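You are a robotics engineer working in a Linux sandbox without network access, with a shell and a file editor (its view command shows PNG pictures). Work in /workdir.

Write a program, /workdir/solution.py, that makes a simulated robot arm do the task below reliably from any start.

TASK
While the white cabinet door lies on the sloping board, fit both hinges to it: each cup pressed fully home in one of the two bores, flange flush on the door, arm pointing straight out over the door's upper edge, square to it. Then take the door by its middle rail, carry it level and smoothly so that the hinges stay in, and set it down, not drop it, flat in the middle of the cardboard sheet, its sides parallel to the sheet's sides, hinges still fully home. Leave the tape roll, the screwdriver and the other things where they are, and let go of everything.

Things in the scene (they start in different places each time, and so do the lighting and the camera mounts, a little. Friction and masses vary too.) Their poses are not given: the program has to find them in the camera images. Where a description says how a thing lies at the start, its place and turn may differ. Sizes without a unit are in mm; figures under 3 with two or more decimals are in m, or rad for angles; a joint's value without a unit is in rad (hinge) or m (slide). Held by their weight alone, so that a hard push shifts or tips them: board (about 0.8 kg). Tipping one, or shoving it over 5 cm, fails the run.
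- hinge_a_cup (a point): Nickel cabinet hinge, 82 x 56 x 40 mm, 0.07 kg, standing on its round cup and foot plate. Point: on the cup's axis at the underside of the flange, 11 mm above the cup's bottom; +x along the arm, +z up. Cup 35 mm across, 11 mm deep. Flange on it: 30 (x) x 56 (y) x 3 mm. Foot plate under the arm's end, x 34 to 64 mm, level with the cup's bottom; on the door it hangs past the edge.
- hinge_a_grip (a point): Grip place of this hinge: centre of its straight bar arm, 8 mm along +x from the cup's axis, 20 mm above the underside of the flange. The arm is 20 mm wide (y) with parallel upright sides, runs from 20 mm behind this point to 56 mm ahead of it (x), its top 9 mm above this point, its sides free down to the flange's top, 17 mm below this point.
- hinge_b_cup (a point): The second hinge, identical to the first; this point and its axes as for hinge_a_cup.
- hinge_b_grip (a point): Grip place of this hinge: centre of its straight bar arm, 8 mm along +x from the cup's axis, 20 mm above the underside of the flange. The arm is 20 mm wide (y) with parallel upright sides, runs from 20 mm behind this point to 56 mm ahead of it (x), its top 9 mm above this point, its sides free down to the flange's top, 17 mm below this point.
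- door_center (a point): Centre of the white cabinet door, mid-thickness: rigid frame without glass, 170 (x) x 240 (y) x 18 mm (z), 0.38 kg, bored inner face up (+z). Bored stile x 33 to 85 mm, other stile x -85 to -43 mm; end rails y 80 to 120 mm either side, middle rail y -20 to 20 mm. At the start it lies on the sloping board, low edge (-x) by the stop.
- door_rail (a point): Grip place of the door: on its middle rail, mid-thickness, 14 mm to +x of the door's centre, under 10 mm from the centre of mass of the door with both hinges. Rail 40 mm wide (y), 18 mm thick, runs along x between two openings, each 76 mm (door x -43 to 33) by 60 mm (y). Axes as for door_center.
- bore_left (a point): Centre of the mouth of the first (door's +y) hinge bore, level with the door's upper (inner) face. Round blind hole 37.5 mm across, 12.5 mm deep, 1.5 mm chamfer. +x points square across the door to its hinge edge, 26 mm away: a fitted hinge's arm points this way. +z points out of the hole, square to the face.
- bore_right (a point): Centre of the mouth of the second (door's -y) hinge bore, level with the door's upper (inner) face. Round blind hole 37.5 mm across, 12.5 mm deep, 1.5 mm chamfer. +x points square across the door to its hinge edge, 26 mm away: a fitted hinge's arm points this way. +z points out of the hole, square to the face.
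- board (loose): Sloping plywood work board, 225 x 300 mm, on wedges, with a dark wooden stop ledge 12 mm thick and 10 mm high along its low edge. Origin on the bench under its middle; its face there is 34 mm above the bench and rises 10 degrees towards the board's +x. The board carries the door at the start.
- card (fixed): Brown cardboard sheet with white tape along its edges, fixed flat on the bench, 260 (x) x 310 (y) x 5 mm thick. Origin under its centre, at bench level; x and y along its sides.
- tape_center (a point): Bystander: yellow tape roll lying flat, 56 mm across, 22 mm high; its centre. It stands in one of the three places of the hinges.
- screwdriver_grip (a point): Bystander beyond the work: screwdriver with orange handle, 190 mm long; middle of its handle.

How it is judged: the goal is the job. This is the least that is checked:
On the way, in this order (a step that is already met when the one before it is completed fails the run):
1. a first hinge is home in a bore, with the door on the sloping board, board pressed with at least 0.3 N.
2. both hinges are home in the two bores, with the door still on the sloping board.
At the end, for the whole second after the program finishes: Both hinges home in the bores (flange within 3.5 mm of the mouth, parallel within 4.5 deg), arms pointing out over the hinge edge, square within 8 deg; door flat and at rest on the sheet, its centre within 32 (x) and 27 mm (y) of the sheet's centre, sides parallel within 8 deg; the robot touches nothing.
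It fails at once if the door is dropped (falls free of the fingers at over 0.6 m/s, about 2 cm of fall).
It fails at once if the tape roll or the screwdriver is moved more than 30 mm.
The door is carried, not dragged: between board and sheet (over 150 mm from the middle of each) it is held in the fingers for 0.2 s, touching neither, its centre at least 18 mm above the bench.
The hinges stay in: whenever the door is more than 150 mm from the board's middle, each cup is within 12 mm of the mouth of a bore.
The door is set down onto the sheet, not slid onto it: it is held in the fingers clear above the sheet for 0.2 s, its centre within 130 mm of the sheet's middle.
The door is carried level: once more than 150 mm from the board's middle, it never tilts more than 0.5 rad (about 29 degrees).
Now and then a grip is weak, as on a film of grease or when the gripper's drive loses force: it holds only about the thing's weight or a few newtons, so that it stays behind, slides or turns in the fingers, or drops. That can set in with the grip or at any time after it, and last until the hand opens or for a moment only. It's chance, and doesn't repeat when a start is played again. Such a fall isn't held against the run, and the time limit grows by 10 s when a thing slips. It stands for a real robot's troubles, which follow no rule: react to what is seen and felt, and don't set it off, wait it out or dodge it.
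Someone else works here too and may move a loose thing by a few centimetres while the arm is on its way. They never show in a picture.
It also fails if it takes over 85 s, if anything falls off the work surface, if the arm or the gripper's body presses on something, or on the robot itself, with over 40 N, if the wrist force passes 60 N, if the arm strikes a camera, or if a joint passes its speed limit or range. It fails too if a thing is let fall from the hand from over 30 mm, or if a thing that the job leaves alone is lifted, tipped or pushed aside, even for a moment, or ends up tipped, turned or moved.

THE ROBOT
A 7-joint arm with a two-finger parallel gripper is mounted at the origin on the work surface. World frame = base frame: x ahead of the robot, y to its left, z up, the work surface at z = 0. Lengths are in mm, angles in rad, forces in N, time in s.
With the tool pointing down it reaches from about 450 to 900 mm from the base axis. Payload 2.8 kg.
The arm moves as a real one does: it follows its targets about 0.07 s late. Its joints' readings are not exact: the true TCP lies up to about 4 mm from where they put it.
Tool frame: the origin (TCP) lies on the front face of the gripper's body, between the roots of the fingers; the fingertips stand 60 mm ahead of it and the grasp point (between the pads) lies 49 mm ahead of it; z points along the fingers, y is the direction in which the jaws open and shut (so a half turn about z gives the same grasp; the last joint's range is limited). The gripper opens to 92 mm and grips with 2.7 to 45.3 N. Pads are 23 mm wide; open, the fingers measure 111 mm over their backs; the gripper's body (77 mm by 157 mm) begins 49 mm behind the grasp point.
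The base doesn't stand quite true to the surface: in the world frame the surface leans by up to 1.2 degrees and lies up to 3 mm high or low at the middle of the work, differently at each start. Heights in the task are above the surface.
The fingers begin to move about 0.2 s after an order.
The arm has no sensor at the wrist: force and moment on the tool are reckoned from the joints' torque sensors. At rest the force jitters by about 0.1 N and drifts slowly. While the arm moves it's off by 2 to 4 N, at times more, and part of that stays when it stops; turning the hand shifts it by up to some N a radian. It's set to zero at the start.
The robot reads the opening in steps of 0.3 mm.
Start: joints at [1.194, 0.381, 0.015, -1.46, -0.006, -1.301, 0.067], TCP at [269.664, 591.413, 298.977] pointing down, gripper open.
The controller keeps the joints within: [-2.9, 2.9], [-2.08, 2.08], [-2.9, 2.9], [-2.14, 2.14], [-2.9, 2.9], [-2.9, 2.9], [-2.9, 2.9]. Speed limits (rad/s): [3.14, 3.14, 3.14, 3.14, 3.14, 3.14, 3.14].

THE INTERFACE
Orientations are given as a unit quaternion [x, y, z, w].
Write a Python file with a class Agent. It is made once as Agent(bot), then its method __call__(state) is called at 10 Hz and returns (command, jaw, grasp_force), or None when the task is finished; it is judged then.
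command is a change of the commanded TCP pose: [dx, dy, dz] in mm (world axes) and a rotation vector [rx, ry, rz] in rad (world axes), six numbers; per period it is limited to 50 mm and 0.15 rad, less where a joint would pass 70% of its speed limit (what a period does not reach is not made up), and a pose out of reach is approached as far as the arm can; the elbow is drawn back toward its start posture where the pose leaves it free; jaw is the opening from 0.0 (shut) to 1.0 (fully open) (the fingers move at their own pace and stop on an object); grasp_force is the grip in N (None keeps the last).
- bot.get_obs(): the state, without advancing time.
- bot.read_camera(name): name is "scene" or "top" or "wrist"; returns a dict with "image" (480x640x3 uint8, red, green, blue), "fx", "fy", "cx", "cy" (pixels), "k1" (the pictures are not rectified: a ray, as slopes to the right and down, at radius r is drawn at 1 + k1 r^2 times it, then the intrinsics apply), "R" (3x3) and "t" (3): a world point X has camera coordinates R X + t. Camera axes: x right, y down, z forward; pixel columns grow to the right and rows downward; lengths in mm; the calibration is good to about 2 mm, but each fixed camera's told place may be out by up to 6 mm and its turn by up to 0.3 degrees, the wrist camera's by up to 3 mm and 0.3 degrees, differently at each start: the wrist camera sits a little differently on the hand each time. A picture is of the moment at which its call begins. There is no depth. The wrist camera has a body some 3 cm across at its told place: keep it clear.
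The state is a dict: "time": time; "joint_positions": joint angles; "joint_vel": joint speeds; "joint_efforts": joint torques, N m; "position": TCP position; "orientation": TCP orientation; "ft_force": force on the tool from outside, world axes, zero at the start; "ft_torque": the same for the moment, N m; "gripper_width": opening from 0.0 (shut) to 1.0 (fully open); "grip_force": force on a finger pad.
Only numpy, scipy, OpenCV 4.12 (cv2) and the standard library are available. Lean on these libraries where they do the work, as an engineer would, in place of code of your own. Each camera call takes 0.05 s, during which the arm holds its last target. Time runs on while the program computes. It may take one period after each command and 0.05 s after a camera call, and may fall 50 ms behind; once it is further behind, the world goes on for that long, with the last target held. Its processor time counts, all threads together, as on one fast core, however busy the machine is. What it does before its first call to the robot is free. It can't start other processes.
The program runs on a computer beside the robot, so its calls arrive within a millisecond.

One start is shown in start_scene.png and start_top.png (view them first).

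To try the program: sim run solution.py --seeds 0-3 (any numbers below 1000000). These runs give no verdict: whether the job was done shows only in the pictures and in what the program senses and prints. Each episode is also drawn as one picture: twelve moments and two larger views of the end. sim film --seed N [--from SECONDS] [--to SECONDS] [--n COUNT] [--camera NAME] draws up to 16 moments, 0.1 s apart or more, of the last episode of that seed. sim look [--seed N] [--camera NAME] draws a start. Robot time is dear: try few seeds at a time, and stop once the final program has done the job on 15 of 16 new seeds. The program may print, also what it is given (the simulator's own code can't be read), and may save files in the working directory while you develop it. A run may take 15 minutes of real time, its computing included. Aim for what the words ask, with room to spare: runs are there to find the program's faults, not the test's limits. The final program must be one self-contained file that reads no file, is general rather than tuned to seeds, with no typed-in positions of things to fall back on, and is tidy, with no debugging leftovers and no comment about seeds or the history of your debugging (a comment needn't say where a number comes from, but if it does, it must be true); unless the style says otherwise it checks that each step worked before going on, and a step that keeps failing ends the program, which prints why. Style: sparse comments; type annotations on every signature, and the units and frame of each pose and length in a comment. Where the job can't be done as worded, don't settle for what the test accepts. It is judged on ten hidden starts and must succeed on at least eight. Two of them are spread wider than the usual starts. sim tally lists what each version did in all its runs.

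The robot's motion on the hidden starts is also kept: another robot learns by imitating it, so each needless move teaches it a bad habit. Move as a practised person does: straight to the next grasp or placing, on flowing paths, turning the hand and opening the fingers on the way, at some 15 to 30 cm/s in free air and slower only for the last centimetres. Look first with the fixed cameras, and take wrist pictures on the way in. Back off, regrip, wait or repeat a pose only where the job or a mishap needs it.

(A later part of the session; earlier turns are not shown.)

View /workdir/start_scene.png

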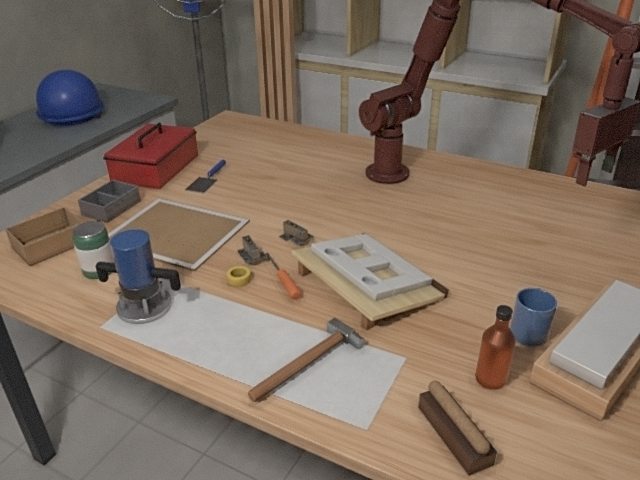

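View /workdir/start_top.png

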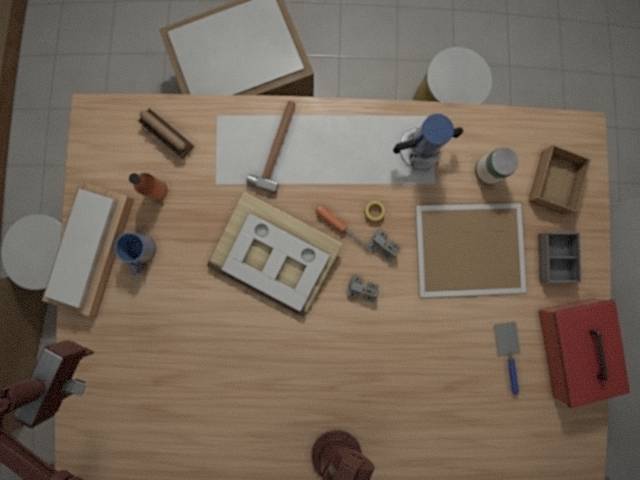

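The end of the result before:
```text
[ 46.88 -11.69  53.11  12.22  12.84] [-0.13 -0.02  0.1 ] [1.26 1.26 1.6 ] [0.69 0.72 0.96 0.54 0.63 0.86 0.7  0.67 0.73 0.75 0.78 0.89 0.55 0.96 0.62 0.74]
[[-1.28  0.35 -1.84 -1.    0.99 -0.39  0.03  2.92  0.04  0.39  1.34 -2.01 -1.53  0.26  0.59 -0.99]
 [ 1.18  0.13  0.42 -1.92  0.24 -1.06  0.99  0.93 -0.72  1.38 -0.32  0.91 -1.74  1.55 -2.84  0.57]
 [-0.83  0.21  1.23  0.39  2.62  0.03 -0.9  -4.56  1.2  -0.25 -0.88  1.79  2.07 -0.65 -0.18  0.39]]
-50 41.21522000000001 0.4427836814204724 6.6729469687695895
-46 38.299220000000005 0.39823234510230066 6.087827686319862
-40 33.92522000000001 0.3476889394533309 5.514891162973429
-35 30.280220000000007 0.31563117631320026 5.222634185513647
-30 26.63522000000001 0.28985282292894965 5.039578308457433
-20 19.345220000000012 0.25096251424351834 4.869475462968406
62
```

```bash
cd /workdir; sed -i 's/spread((2,2,2),(.02,.02,.02))),(12,8,4,2,2)/spread((2,2,2),(.3,.3,.3))),(14,12,8,5,3,2,2)/' a.py; cat >> a.py <<'E'
print(np.array(rows));print(np.array([v.project(E,np.array([[30.3,8,-35]]))[0,1] for (v,T),E in zip(V,Ts)]))
print(np.degrees([twist(inv(T)@E)[3:] for (v,T),E in zip(V,Ts)]).T)
cv2.imwrite('v.png',np.vstack([draw(V[k][0],[(m,Ts[k])],3)[820:1220] for k in(3,4,7,12)]))
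E
python3 a.py
```

View /workdir/v.png

```text
[ 46.89 -11.67  53.17  12.21  12.77] [-0.08  0.25  0.02] [1.22 1.26 1.69] [0.77 0.84 0.99 0.91 0.84 0.9  0.92 0.66 0.87 0.78 0.87 0.86 0.94 0.97 0.82 0.86]
[[-1.08  0.4  -1.81 -0.89  0.95 -0.45  0.22  2.9   0.2   0.41  1.25 -1.93 -1.36  0.23  0.75 -1.04]
 [ 1.53  0.37  0.75 -1.67  0.31 -0.81  1.22  1.15 -0.46  1.57  0.05  1.2  -1.43  1.87 -2.56  0.93]
 [-1.1   0.12  1.29  0.2   3.14  0.17 -1.35 -4.55  0.72 -0.19 -1.08  1.82  2.12 -0.46 -0.86  0.36]]
-50 41.21522000000001 -0.43062621463377937 6.853599568868346
-46 38.299220000000005 -0.3426590125633666 6.248336191766219
-40 33.92522000000001 -0.23743413947990177 5.640162617522648
-35 30.280220000000007 -0.16756055773329237 5.3182505565479605
-30 26.63522000000001 -0.10953576838401347 5.1075462693535325
-20 19.345220000000012 -0.01877865501727527 4.89120338135235
[396.5 388.5 394.5 392.5 375.5 391.5 393.5 372.5 387.5 389.5 387.5 393.5 389.5 391.5 388.5 394.5]
[398.74 385.95 393.37 392.64 369.62 391.29 392.64 391.65 383.96 386.76 386.28 391.4  386.58 389.66 388.17 393.74]
[[ 0.26  0.28  0.24  0.47  0.47  0.23  0.45  0.25  0.34  0.22  0.39  0.22  0.54  0.28  0.37  0.36]
 [-0.27  0.   -0.1  -0.03 -0.08  0.07 -0.13 -0.02 -0.1  -0.12  0.07 -0.19 -0.15 -0.01  0.06  0.07]
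 [ 0.16 -0.02  0.22 -0.18 -0.37  0.07 -0.13  0.05 -0.02  0.05 -0.09  0.2  -0.11  0.15 -0.2  -0.05]]
```

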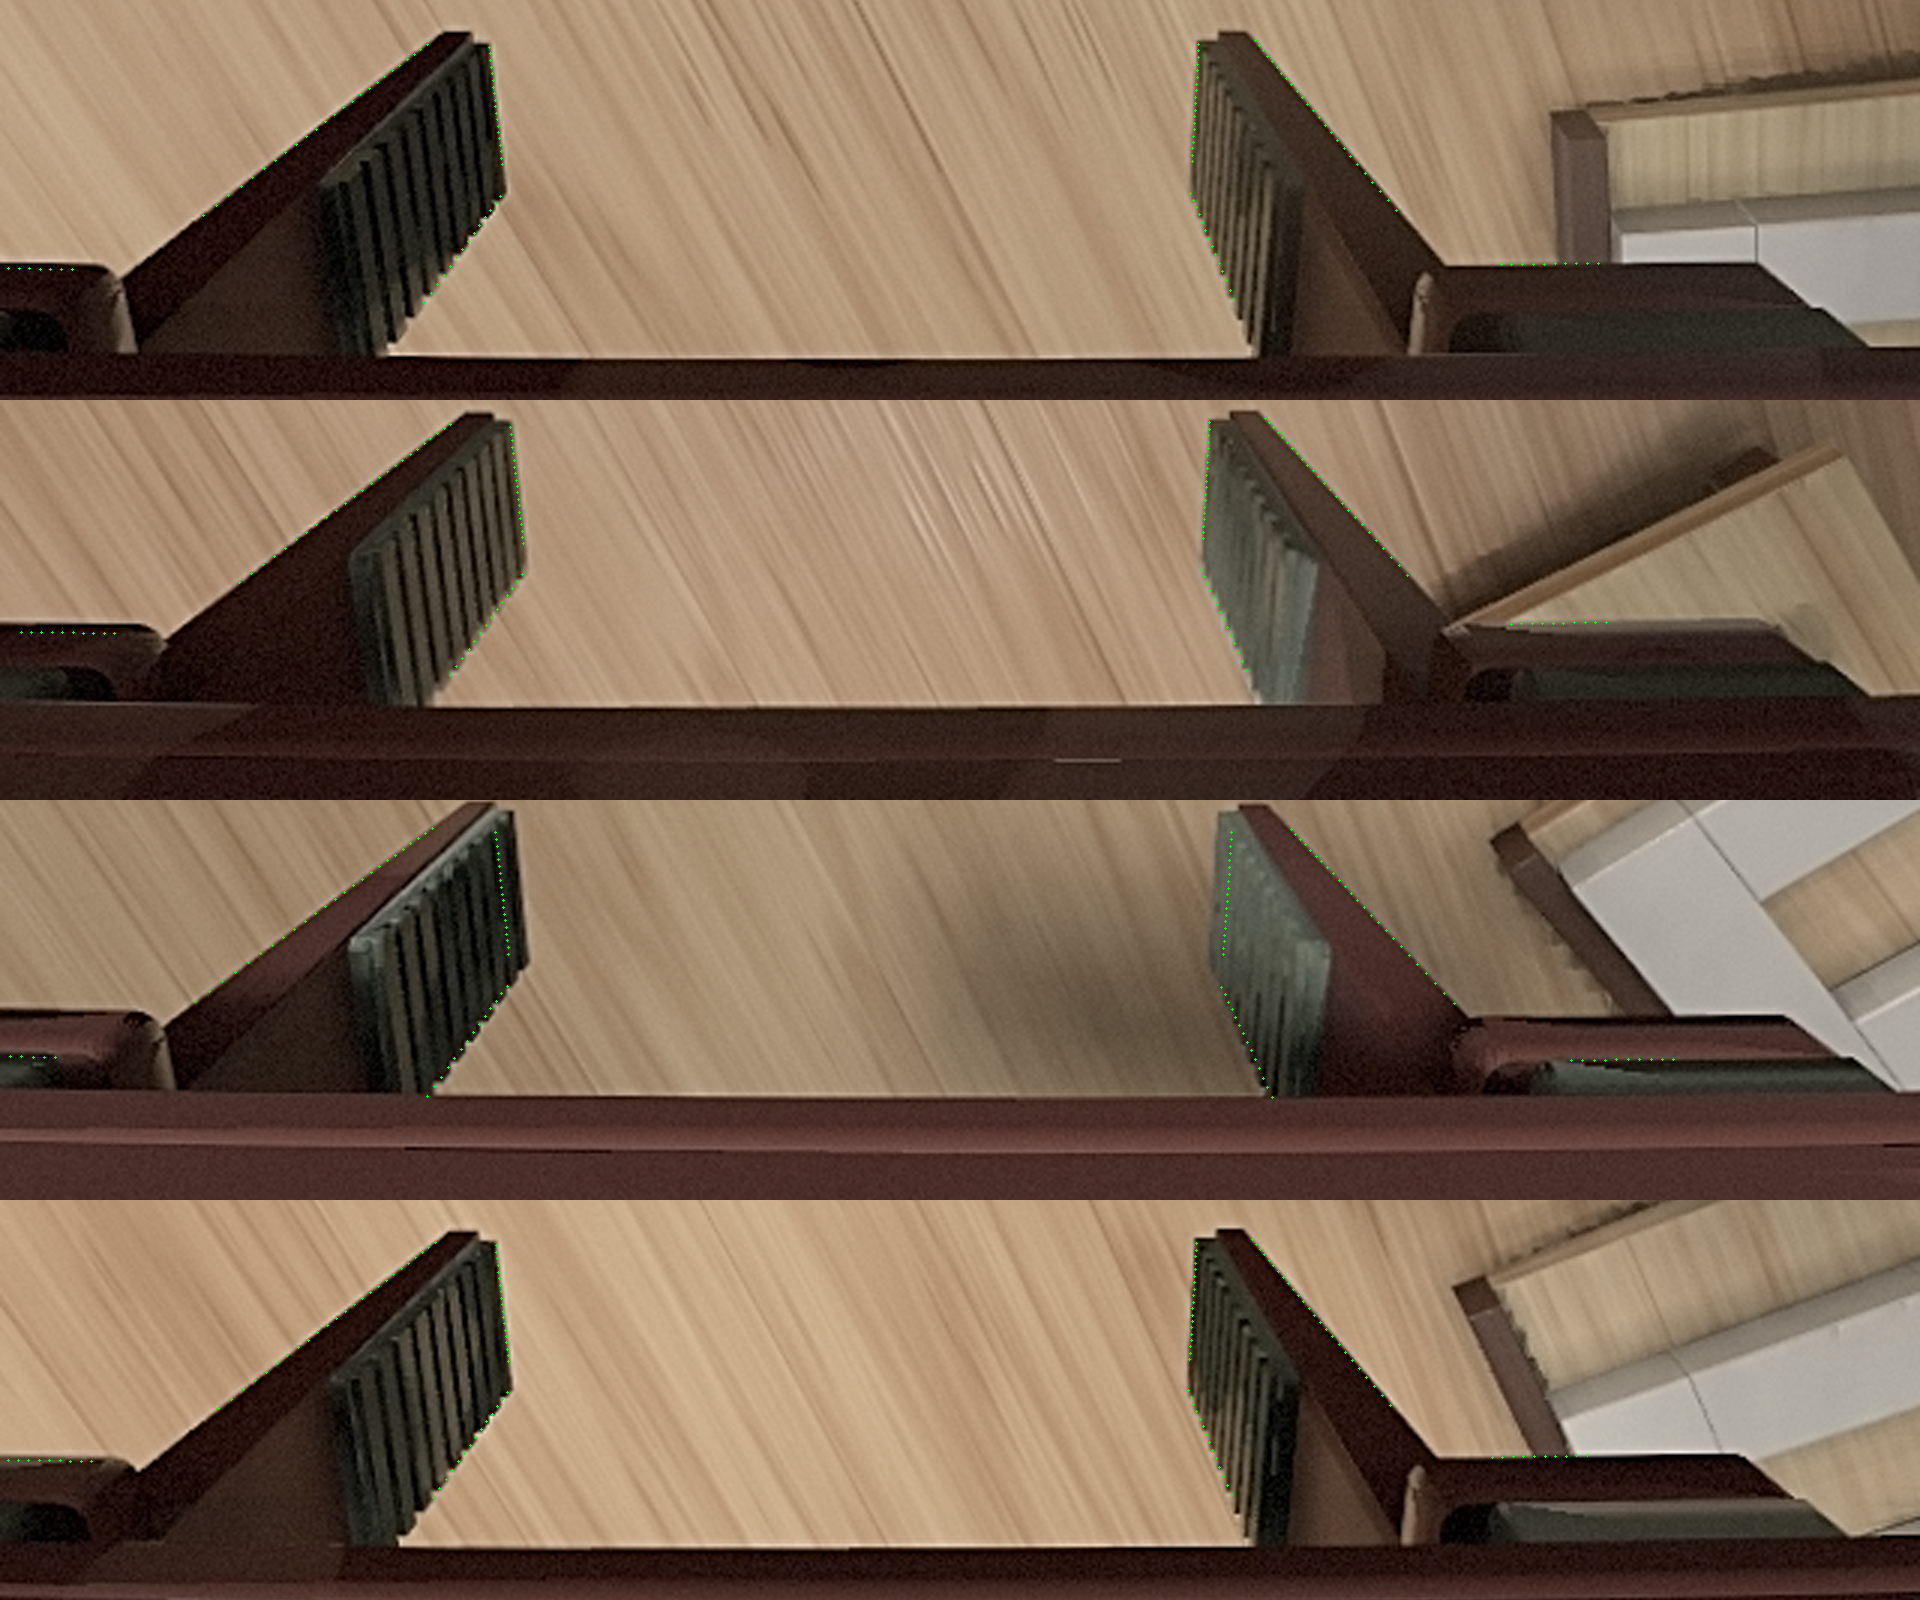

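```bash
cd /workdir; cat > a.py <<'E'
from dv import *
M=(-1,0,0)
def mk(p):
    return Model(np.vstack([e for s in(1,-1) for e in(
        line((9, s * p[0], 60), (-10, s * p[0], 60), (0, -s, 0), M, 1),
        line((p[1], s * 46, 58), (p[1], s * 46, 32), (0, -s, 0), M, 2),
        line((10, s * p[2], 58), (p[3], s * 54, 8), (0, s, 0), M, 2),
        line((p[4], s * 49.5, 60), (p[4], s * 53, 60), (1, 0, 0), M, .5))]+[line((p[5],-15,-25),(p[5],25,-25),(1,0,0),M,2)]))
D=[pickle.load(open(f'd/s{k}.pkl','rb')) for k in range(16)];V=[(View(d['wrist']),tool(d['st'])) for d in D]
p=np.array([46.9,-11.7,53.1,12.2,10,23])
for it in range(10):
    m=mk(p);res=[];off=[];sup=[];Ts=[]
    for v,T in V:
        e=max((refine(v,m,Estimate(T,spread((2,2,2),(.1,.1,.15))),(10,6,3,2),T@pose((x,0,0))) for x in(-2,0,2)),key=lambda e:e.support);off.append(twist(inv(T)@e.pose)[:3]);sup.append(e.support);Ts.append(e.pose)
    mo=np.mean(off,0)
    A=[];b=[]
    for (v,T),E in zip(V,Ts):
        o,c,n=edge_offsets(v,m.edges,E,3);E2=E@pose(-mo*.5);u=v.project(E2,m.edges[:,:3]);o=o+((v.project(E,m.edges[:,:3])-u)*n).sum(1)
        J=np.array([((v.project(E2,mk(p+.01*np.eye(6)[i]).edges[:,:3])-u)*n).sum(1)/.01 for i in range(6)]).T
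        k=(abs(o)<2.5)&(c>.05);A.append(J[k]);b.append(o[k])
    p+=np.linalg.lstsq(np.vstack(A),np.concatenate(b))[0]
print(p,mo,np.std(off,0),np.array(sup));print(np.array(off).T);print(np.linalg.norm(off,axis=1))
print(np.degrees([twist(inv(T)@E)[3:] for (v,T),E in zip(V,Ts)]).T)
E
python3 a.py
cat > b.py <<'E'
from dv import *
D=[pickle.load(open(f'd/s{k}.pkl','rb'))['top'] for k in range(16)]
base=dict(D[4]);
for f in sorted(glob.glob('pics/look_*.png'),key=lambda s:int(s[10:-4])): D.append({**base,'image':cv2.imread(f)[...,::-1].copy()})
ims=[];out=[]
for k,d in enumerate(D):
    v=View(d);t=time.process_time()
    dr=search(v,DOOR,pose((570,150,42)),(260,400),np.radians(np.arange(0,360,6)),8,2)
    cd=search(v,CARD,pose((570,-200,0)),(260,400),np.radians(np.arange(-90,90,3)),6,2);t1=time.process_time()
    H=search(v,HINGE,pose((570,-30,11)),(250,300),np.radians(np.arange(0,360,10)),2.5,8)
    hs=[];fl=[]
    for s,T in H:
        c=apply(T,np.array([25.,0,0]));
        if all(np.linalg.norm(c-apply(U,np.array([25.,0,0])))>40 for _,U in hs): hs.append((s,T))
        else: fl.append(s)
    f=lambda a:f"{a[0]:.2f}({a[1][0,3]:4.0f},{a[1][1,3]:4.0f},{np.degrees(heading(a[1])):4.0f})"
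    print(k,f(dr[0]),round(dr[1][0],2),f(cd[0]),round(cd[1][0],2),'|',*[f(h) for h in hs[:3]],np.array(fl[:2]),round(t1-t,2),round(time.process_time()-t1,2))
    im=cv2.resize(v.image[...,::-1],None,fx=2,fy=2)
    for s,T in hs[:2]:
        u=(v.project(T,np.array([[0,0,29.],[90,0,29]]))*2).astype(int);cv2.arrowedLine(im,tuple(u[0]),tuple(u[1]),(0,0,255),1)
    ims.append(im[290:650,560:860])
ims+=[ims[0]*0]*3
for g in range(2):cv2.imwrite(f'v{g}.png',np.vstack([np.hstack(ims[g*40+i:g*40+i+8]) for i in range(0,40,8)]))
E
python3 b.py
```

```text
[ 46.78 -11.71  53.09  12.24  10.07  22.99] [-0.1  -0.07  0.12] [1.18 1.26 1.18] [0.83 0.84 0.99 0.86 0.86 0.97 0.91 0.94 0.87 0.82 0.88 0.94 0.9  0.99 0.84 0.83]
[[-1.25  0.42 -1.79 -0.87  0.96 -0.34  0.2   2.49  0.19  0.39  1.34 -1.97 -1.38  0.26  0.77 -0.96]
 [ 0.97  0.09  0.48 -2.02  0.12 -1.02  0.88  0.78 -0.8   1.34 -0.26  0.91 -1.91  1.58 -2.85  0.6 ]
 [-0.35 -0.55  0.9   0.13  2.53 -0.09 -1.54  1.51  0.08 -0.6  -1.44  1.56  1.82 -0.94 -1.03 -0.04]]
[1.62 0.7  2.06 2.21 2.71 1.08 1.79 3.01 0.82 1.52 1.99 2.67 2.97 1.86 3.12 1.14]
[[ 0.1   0.06  0.06  0.1   0.1   0.06  0.11  0.05  0.09  0.07  0.08  0.07  0.12  0.07  0.08  0.08]
 [-0.05  0.02 -0.01 -0.02 -0.03 -0.   -0.05  0.04 -0.02  0.03  0.02 -0.02 -0.    0.07 -0.04  0.04]
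 [-0.26 -0.13 -0.03 -0.19 -0.24 -0.04 -0.24 -0.05 -0.19 -0.14 -0.13 -0.05 -0.28 -0.09 -0.15 -0.17]]
0 0.44( 490, 206,   0) 0.43 0.35( 612,-368, -12) 0.19 | 1.29( 625,-162,  90) 1.11( 570,-160, 180) 0.82( 415,  92,-120) [0.8  0.75] 0.31 0.49
1 0.49( 434, 270,  -6) 0.48 0.38( 558,-338,   0) 0.19 | 1.16( 452,  78, -90) 1.12( 532, -78,-140) 0.89( 468, 205, 110) [0.82] 0.29 0.44
2 0.45( 474, 286,  -6) 0.43 0.38( 414,-344,  -9) 0.19 | 1.24( 582,  32, 140) 1.05( 688, -20, -30) 0.96( 390, 185,-120) [0.81 0.76] 0.28 0.44
3 0.40( 474, 238, -12) 0.38 0.36( 444,-368,   0) 0.18 | 1.19( 672,  22,  70) 1.11( 585,-100,  10) 0.79( 380, 158,-120) [0.68 0.68] 0.28 0.46
4 0.43( 402, 222,  12) 0.43 0.38( 558,-380,   0) 0.2 | 1.18( 525, -95, 140) 1.13( 570,   2, -70) 0.80( 815,-132, -20) [0.73 0.72] 0.3 0.47
5 0.48( 442, 278,   0) 0.47 0.32( 504,-278,   3) 0.17 | 1.31( 562,  65,-130) 1.27( 712, -75, 150) 0.89( 430,  12, -90) [0.84 0.78] 0.3 0.48
6 0.41( 458, 182, -18) 0.41 0.33( 582,-380,   9) 0.17 | 1.05( 622,-162,  90) 1.04( 532,-125, 100) 0.62( 620,-162, -90) [] 0.3 0.49
7 0.35( 538, 342,  18) 0.34 0.34( 378,-368,   9) 0.16 | 1.12( 520,-135, 150) 1.10( 470,  95, -20) 0.88( 495, 190,  20) [0.85 0.8 ] 0.31 0.49
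8 0.45( 442, 206,   0) 0.45 0.39( 492,-380,  -6) 0.18 | 1.42( 678,  28, -90) 1.26( 458,-158, 130) 0.99( 725, 218,-160) [0.89 0.88] 0.31 0.48
9 0.45( 426, 262,   6) 0.44 0.31( 624,-290,  -6) 0.15 | 1.20( 462,   0,  60) 1.14( 448,-150,  80) 0.86( 468, 210, 120) [0.75 0.75] 0.3 0.49
10 0.43( 394, 206, -30) 0.42 0.35( 426,-278,   0) 0.18 | 1.27( 628,  18, 150) 1.17( 520, -20, -80) 0.85( 665, -15, -20) [0.84 0.81] 0.3 0.42
11 0.43( 418, 270,  18) 0.41 0.33( 462,-230,  -9) 0.18 | 1.22( 642, -45,  70) 1.21( 458,  62, -50) 0.87( 375, 220, -40) [0.79 0.78] 0.3 0.44
12 0.33( 498, 270,-174) 0.33 0.37( 444,-332,  -3) 0.19 | 1.03( 435, -60, -70) 0.91( 525,  60, -30) 0.77( 818,-135, -20) [0.75 0.7 ] 0.25 0.38
13 0.41( 530, 262, -12) 0.39 0.37( 606,-254,   3) 0.18 | 1.20( 640, -20, 180) 1.19( 442, -45, 110) 0.64( 715, 202, -50) [0.62 0.6 ] 0.27 0.46
14 0.38( 474, 350,  18) 0.37 0.33( 510,-362,   9) 0.16 | 1.17( 532, -35, -40) 1.09( 495,-125, 180) 0.73( 815,-212, -60) [0.77 0.73] 0.27 0.43
15 0.40( 410, 262, -12) 0.39 0.33( 384,-314,  -6) 0.17 | 1.17( 455, -65,-170) 1.11( 640,-120, 140) 0.89( 430, 190, 100) [0.87 0.81] 0.25 0.37
16 0.36( 474, 342,  12) 0.35 0.34( 450,-230,  -3) 0.17 | 0.95( 470,  20,-150) 0.92( 645, -22,  30) 0.67( 552,   0,  90) [0.62 0.61] 0.23 0.41
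17 0.44( 530, 342, -12) 0.42 0.25( 594,-362,   3) 0.17 | 1.29( 462,  55,  20) 1.21( 670, -15, -10) 0.91( 545, -15, -90) [0.86 0.82] 0.3 0.44
18 0.47( 394, 230,   6) 0.46 0.35( 498,-314,   0) 0.17 | 1.26( 618, -20, -70) 1.04( 688, 110, 150) 0.70( 325, 178, 120) [0.69 0.67] 0.3 0.46
19 0.45( 410, 366,  12) 0.44 0.31( 480,-278,   6) 0.17 | 1.15( 455,  38, -80) 1.06( 578,  40, 150) 0.93( 402, 100, 110) [0.81 0.79] 0.3 0.42
20 0.42( 386, 374,  18) 0.41 0.33( 594,-236,   0) 0.17 | 1.13( 578,  18,  50) 1.07( 445,  92, -70) 0.88( 655,   8, -60) [0.87 0.8 ] 0.25 0.35
21 0.36( 578, 238,   0) 0.36 0.31( 624,-386,   6) 0.17 | 1.20( 452, -28, 100) 1.13( 450,-150,-130) 1.06( 745, 240, -60) [1.04 0.95] 0.22 0.37
22 0.38( 538, 334,  12) 0.37 0.34( 624,-254,  -6) 0.17 | 1.17( 472, -50,-110) 1.16( 460,  70, -20) 0.84( 495, 215,-110) [0.7 0.7] 0.23 0.38
23 0.40( 410, 302,  12) 0.39 0.37( 534,-326,   9) 0.18 | 1.23( 490, -48, 170) 1.22( 580, -92,  80) 0.78( 705, 215, -60) [0.73 0.69] 0.25 0.36
24 0.37( 458, 326,  24) 0.36 0.33( 522,-356,   0) 0.19 | 1.27( 465, -45,  40) 1.22( 600,  15,  50) 0.89( 760, 225,-170) [0.83 0.8 ] 0.23 0.36
25 0.42( 386, 302,  -6) 0.39 0.39( 558,-158,   0) 0.19 | 1.34( 502,  88, -50) 1.04( 735,  42,-170) 0.85( 612, 140, -90) [0.81 0.78] 0.23 0.4
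26 0.42( 506, 286,   0) 0.41 0.29( 414,-260,  -3) 0.16 | 1.19( 615,  55, -10) 1.12( 668, -72,  30) 0.94( 435, -32, -20) [0.88 0.85] 0.26 0.4
27 0.49( 434, 286,  24) 0.47 0.31( 396,-248,   6) 0.16 | 1.20( 490,  62,-170) 1.16( 570,  48, -50) 0.86( 368,  90, 180) [0.82 0.81] 0.23 0.37
28 0.47( 514, 398, -24) 0.45 0.32( 414,-326,   6) 0.18 | 1.29( 472,  68,-130) 1.18( 592, -42, 140) 0.83( 648, -22,  30) [0.83 0.81] 0.23 0.36
29 0.38( 434, 278, -18) 0.36 0.33( 414,-362,   0) 0.18 | 0.90( 458, -20,  20) 0.86( 475,-110,-110) 0.76( 492, 175, 160) [0.69 0.67] 0.22 0.35
30 0.43( 514, 230, -24) 0.42 0.35( 450,-308,   6) 0.18 | 1.29( 615, -90,-160) 1.17( 682,  22,-140) 0.92( 528, 158,  90) [0.82 0.78] 0.22 0.36
31 0.39( 410, 334,   6) 0.37 0.29( 480,-290,  -9) 0.18 | 1.16( 545, 100,  10) 1.12( 700, -82, 160) 0.77( 345, 255,-110) [0.83 0.77] 0.23 0.35
32 0.33( 434, 174,   6) 0.32 0.27( 546,-344,  -6) 0.14 | 1.03( 460, -60, -10) 0.91( 642,-122,  60) 0.65( 790,-320,-140) [0.6  0.59] 0.22 0.36
33 0.45( 410, 374,  18) 0.44 0.33( 600,-368,  12) 0.16 | 1.30( 522,  12,  80) 1.21( 475,-122,-110) 0.82( 468,  -5, 180) [0.81 0.79] 0.22 0.37
34 0.41( 506, 342,  12) 0.39 0.30( 636,-380,   9) 0.16 | 1.19( 612, -80, 130) 1.12( 485,  82, 150) 0.75( 472, -45, -20) [0.74 0.73] 0.23 0.36
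35 0.36( 418, 214,  -6) 0.35 0.23( 504,-248,   9) 0.15 | 1.23( 475, -25,  90) 1.21( 668, -30,-160) 0.87( 570,   5,-120) [0.83 0.79] 0.23 0.35
36 0.39( 530, 334,  12) 0.38 0.37( 516,-290,   0) 0.19 | 1.22( 562, -58,  90) 1.21( 472,  -8,  90) 0.70( 540, 242, 160) [0.66] 0.23 0.36
37 0.43( 434, 302,   6) 0.41 0.32( 432,-302,   6) 0.17 | 0.94( 445,  12, -20) 0.93( 602,-108, 110) 0.71( 748,-310,-150) [0.7  0.67] 0.23 0.39
38 0.40( 498, 310,   0) 0.38 0.35( 528,-278,  12) 0.17 | 0.96( 568,   5,  70) 0.88( 625, -45,  30) 0.70( 728, 235,-130) [0.7  0.69] 0.24 0.36
39 0.41( 466, 334, -12) 0.39 0.35( 540,-314,   0) 0.17 | 1.24( 510, -72,  20) 1.06( 435, 110, -50) 0.76( 820,-135,  20) [0.74 0.72] 0.24 0.38
40 0.42( 386, 238,   0) 0.39 0.28( 468,-332,   6) 0.17 | 1.26( 472, -32, 100) 1.14( 628, -38,  20) 0.91( 535, -48, -50) [0.86 0.82] 0.24 0.36
41 0.42( 442, 222,  12) 0.41 0.32( 594,-302,   6) 0.16 | 1.06( 608, -60, -10) 0.98( 478, -32, -90) 0.67( 380,  80, 100) [0.65 0.65] 0.24 0.37
42 0.41( 546, 254,   6) 0.41 0.34( 624,-356,  -9) 0.16 | 1.06( 488,-100,-120) 1.03( 722,   0, 170) 1.02( 718,   5, -50) [0.95 0.86] 0.24 0.36
43 0.46( 418, 374,  12) 0.44 0.35( 456,-326,  -6) 0.18 | 1.21( 450,  55,  50) 1.09( 642,  92,  60) 0.83( 815,-152,  50) [0.72 0.68] 0.23 0.38
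44 0.39( 522, 294,   0) 0.39 0.33( 672,-302,   3) 0.16 | 1.12( 605,-100, 180) 1.06( 528,  58,-150) 0.80( 515, -15,-110) [0.81 0.77] 0.25 0.38
45 0.42( 434, 342,  12) 0.4 0.33( 570,-284,   0) 0.18 | 1.04( 598,  35, -60) 0.99( 710,  68, 130) 0.81( 378, 222,-100) [0.73 0.72] 0.27 0.44
46 0.39( 450, 286, -12) 0.38 0.37( 450,-356,  -9) 0.18 | 1.19( 630,  60,  70) 1.15( 455,-135,  10) 0.86( 810,-110, -20) [0.7 0.7] 0.28 0.45
47 0.51( 410, 294,  12) 0.5 0.29( 594,-380,   3) 0.16 | 1.19( 478, -35, -70) 1.11( 520,-135, -40) 0.88( 512, 218, 160) [0.74 0.74] 0.28 0.44
48 0.47( 362, 342,  12) 0.45 0.33( 462,-374,  12) 0.17 | 1.18( 452, -35,-160) 1.11( 530, -92,-130) 0.87( 818,-130, -10) [0.74 0.73] 0.28 0.44
49 0.39( 386, 382, -12) 0.37 0.34( 600,-326,  -3) 0.17 | 1.01( 598, -30,-110) 0.98( 455,  88,-130) 0.60( 815,-138, -20) [0.64 0.61] 0.25 0.37
50 0.45( 418, 262,  -6) 0.43 0.33( 624,-242,  12) 0.16 | 1.13( 615,  90,  70) 1.05( 530,  10,   0) 0.84( 452, 218,-130) [0.83 0.82] 0.23 0.38
51 0.32( 482, 342,  12) 0.32 0.36( 462,-194,  -6) 0.19 | 1.12( 498, 145, -80) 0.95( 642, -10, -30) 0.72( 550,  10,  50) [0.7  0.69] 0.23 0.36
52 0.40( 434, 374,   0) 0.4 0.35( 564,-362,   0) 0.18 | 1.01( 542, 135,-140) 0.92( 532,-112, 130) 0.74( 360, 202,  90) [0.68 0.67] 0.26 0.5
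53 0.40( 498, 166,  12) 0.39 0.38( 588,-374,  -6) 0.18 | 1.20( 508, -90, -50) 1.12( 738, -72, -90) 0.90( 758, 260,-150) [0.77 0.74] 0.32 0.49
54 0.37( 530, 254,   6) 0.36 0.35( 486,-362,  -3) 0.18 | 1.00( 490, -60,-120) 0.95( 552, -15, 110) 0.65( 575, 195, 120) [0.62 0.59] 0.32 0.5
55 0.41( 498, 294,  -6) 0.4 0.38( 558,-224,   0) 0.19 | 1.01( 500,  70, 120) 0.89( 630, 105,  10) 0.73( 820,-165,  50) [0.69 0.69] 0.32 0.5
56 0.41( 386, 294,  24) 0.39 0.35( 576,-284,   6) 0.17 | 1.14( 695,  40,  50) 1.11( 588, 122,-120) 0.93( 820,-328,-140) [0.83 0.82] 0.32 0.39
57 0.39( 434, 318,   6) 0.36 0.26( 420,-392,   0) 0.17 | 1.36( 612,-162,-160) 1.30( 460,  20, 180) 0.82( 372, 198,-110) [0.76 0.75] 0.25 0.38
58 0.46( 346, 286,  48) 0.44 0.30( 474,-350,   9) 0.17 | 1.19( 535,  88,-150) 1.18( 670,  48, -90) 0.69( 645, -82,  30) [0.71 0.67] 0.25 0.37
59 0.41( 370, 246,  30) 0.39 0.27( 606,-332,   9) 0.17 | 1.24( 582, -95, 100) 1.10( 650,  98,-130) 0.87( 455, -32, -30) [0.82 0.8 ] 0.31 0.49
60 0.40( 386, 270,  18) 0.38 0.29( 552,-266,   3) 0.15 | 0.94( 600, -28, 170) 0.88( 430,  -2,-120) 0.65( 378, 168, 110) [0.6 0.6] 0.32 0.49
61 0.30( 522, 318,  12) 0.29 0.27( 570,-326,   0) 0.17 | 1.31( 598, -48,-110) 1.22( 475,  -2,   0) 0.81( 818,-128, -10) [0.83 0.79] 0.25 0.41
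62 0.40( 570, 278,   0) 0.38 0.36( 576,-278,  -3) 0.17 | 1.00( 448,  18,-160) 0.92( 575,  45,-110) 0.86( 732, 220, 120) [0.79 0.77] 0.24 0.38
63 0.37( 458, 270,  12) 0.37 0.35( 510,-344,   0) 0.17 | 1.21( 452,  80, -60) 1.10( 540,-128, 100) 0.74( 390, 135, 100) [0.81 0.79] 0.23 0.36
64 0.46( 442, 374,  12) 0.45 0.33( 420,-218,  15) 0.18 | 1.11( 630, -55, 120) 1.05( 450,  20,  60) 0.90( 820,-160,  10) [0.86 0.84] 0.22 0.36
65 0.47( 442, 262, -18) 0.45 0.35( 414,-386,   3) 0.18 | 1.19( 430, -40,  50) 1.06( 510,-155,  60) 0.87( 455, 190,  90) [0.86 0.81] 0.23 0.37
66 0.33( 450, 414,  12) 0.32 0.30( 432,-296,   3) 0.16 | 1.31( 648,  58,  70) 1.19( 535,  50, 180) 0.81( 605, -30,-130) [0.78 0.73] 0.26 0.39
67 0.45( 442, 342,   0) 0.44 0.36( 468,-302,   9) 0.18 | 1.07( 442,  -5,  80) 1.00( 660, -45,  30) 0.69( 352, 220,  90) [0.65 0.61] 0.26 0.37
68 0.39( 594, 190, -12) 0.37 0.39( 600,-386,   0) 0.2 | 1.24( 450, -88,-100) 1.20( 468, -10,   0) 0.76( 672, 215,  70) [0.75 0.74] 0.24 0.41
69 0.48( 394, 382,  12) 0.46 0.32( 396,-338,  -3) 0.15 | 1.11( 712,-115, 180) 0.98( 518,  52,  20) 0.74( 820,-160,  50) [0.73 0.66] 0.24 0.38
70 0.41( 434, 398,   0) 0.4 0.26( 486,-290,  12) 0.15 | 1.09( 520,   0, 150) 1.03( 622, -45,  30) 0.79( 820,-110, -20) [0.76 0.69] 0.27 0.47
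71 0.38( 394, 342, -12) 0.38 0.31( 588,-266,   6) 0.16 | 1.26( 588, -28, -20) 1.15( 680, 132, 130) 0.90( 745, 242,  90) [0.89 0.86] 0.3 0.39
72 0.43( 546, 286,  12) 0.41 0.32( 444,-362,   0) 0.18 | 1.15( 430,-108, 110) 1.02( 688,   0, -10) 0.83( 572, -15,-120) [0.78 0.76] 0.23 0.37
73 0.34( 370, 406,  12) 0.33 0.35( 420,-278,  -9) 0.18 | 1.30( 588,  12,  70) 1.30( 540, -80,  10) 0.78( 818,-142,  40) [0.73 0.68] 0.23 0.37
74 0.38( 466, 414,  18) 0.36 0.29( 438,-368,  -9) 0.18 | 0.91( 495, -68,  70) 0.77( 412,-155,-160) 0.69( 615,  12,  50) [0.67 0.61] 0.27 0.36
75 0.46( 450, 310,  18) 0.45 0.34( 426,-374,   6) 0.18 | 1.07( 618, -52, 160) 1.04( 508,  88, -80) 0.85( 815,-142,   0) [0.77 0.74] 0.22 0.36
76 0.42( 554, 366,  30) 0.41 0.31( 552,-356,  -9) 0.15 | 1.17( 510,  62, -10) 1.13( 598,-120, 120) 0.70( 815,-328, -20) [0.73 0.68] 0.23 0.36
```

View /workdir/v0.png

View /workdir/v1.png

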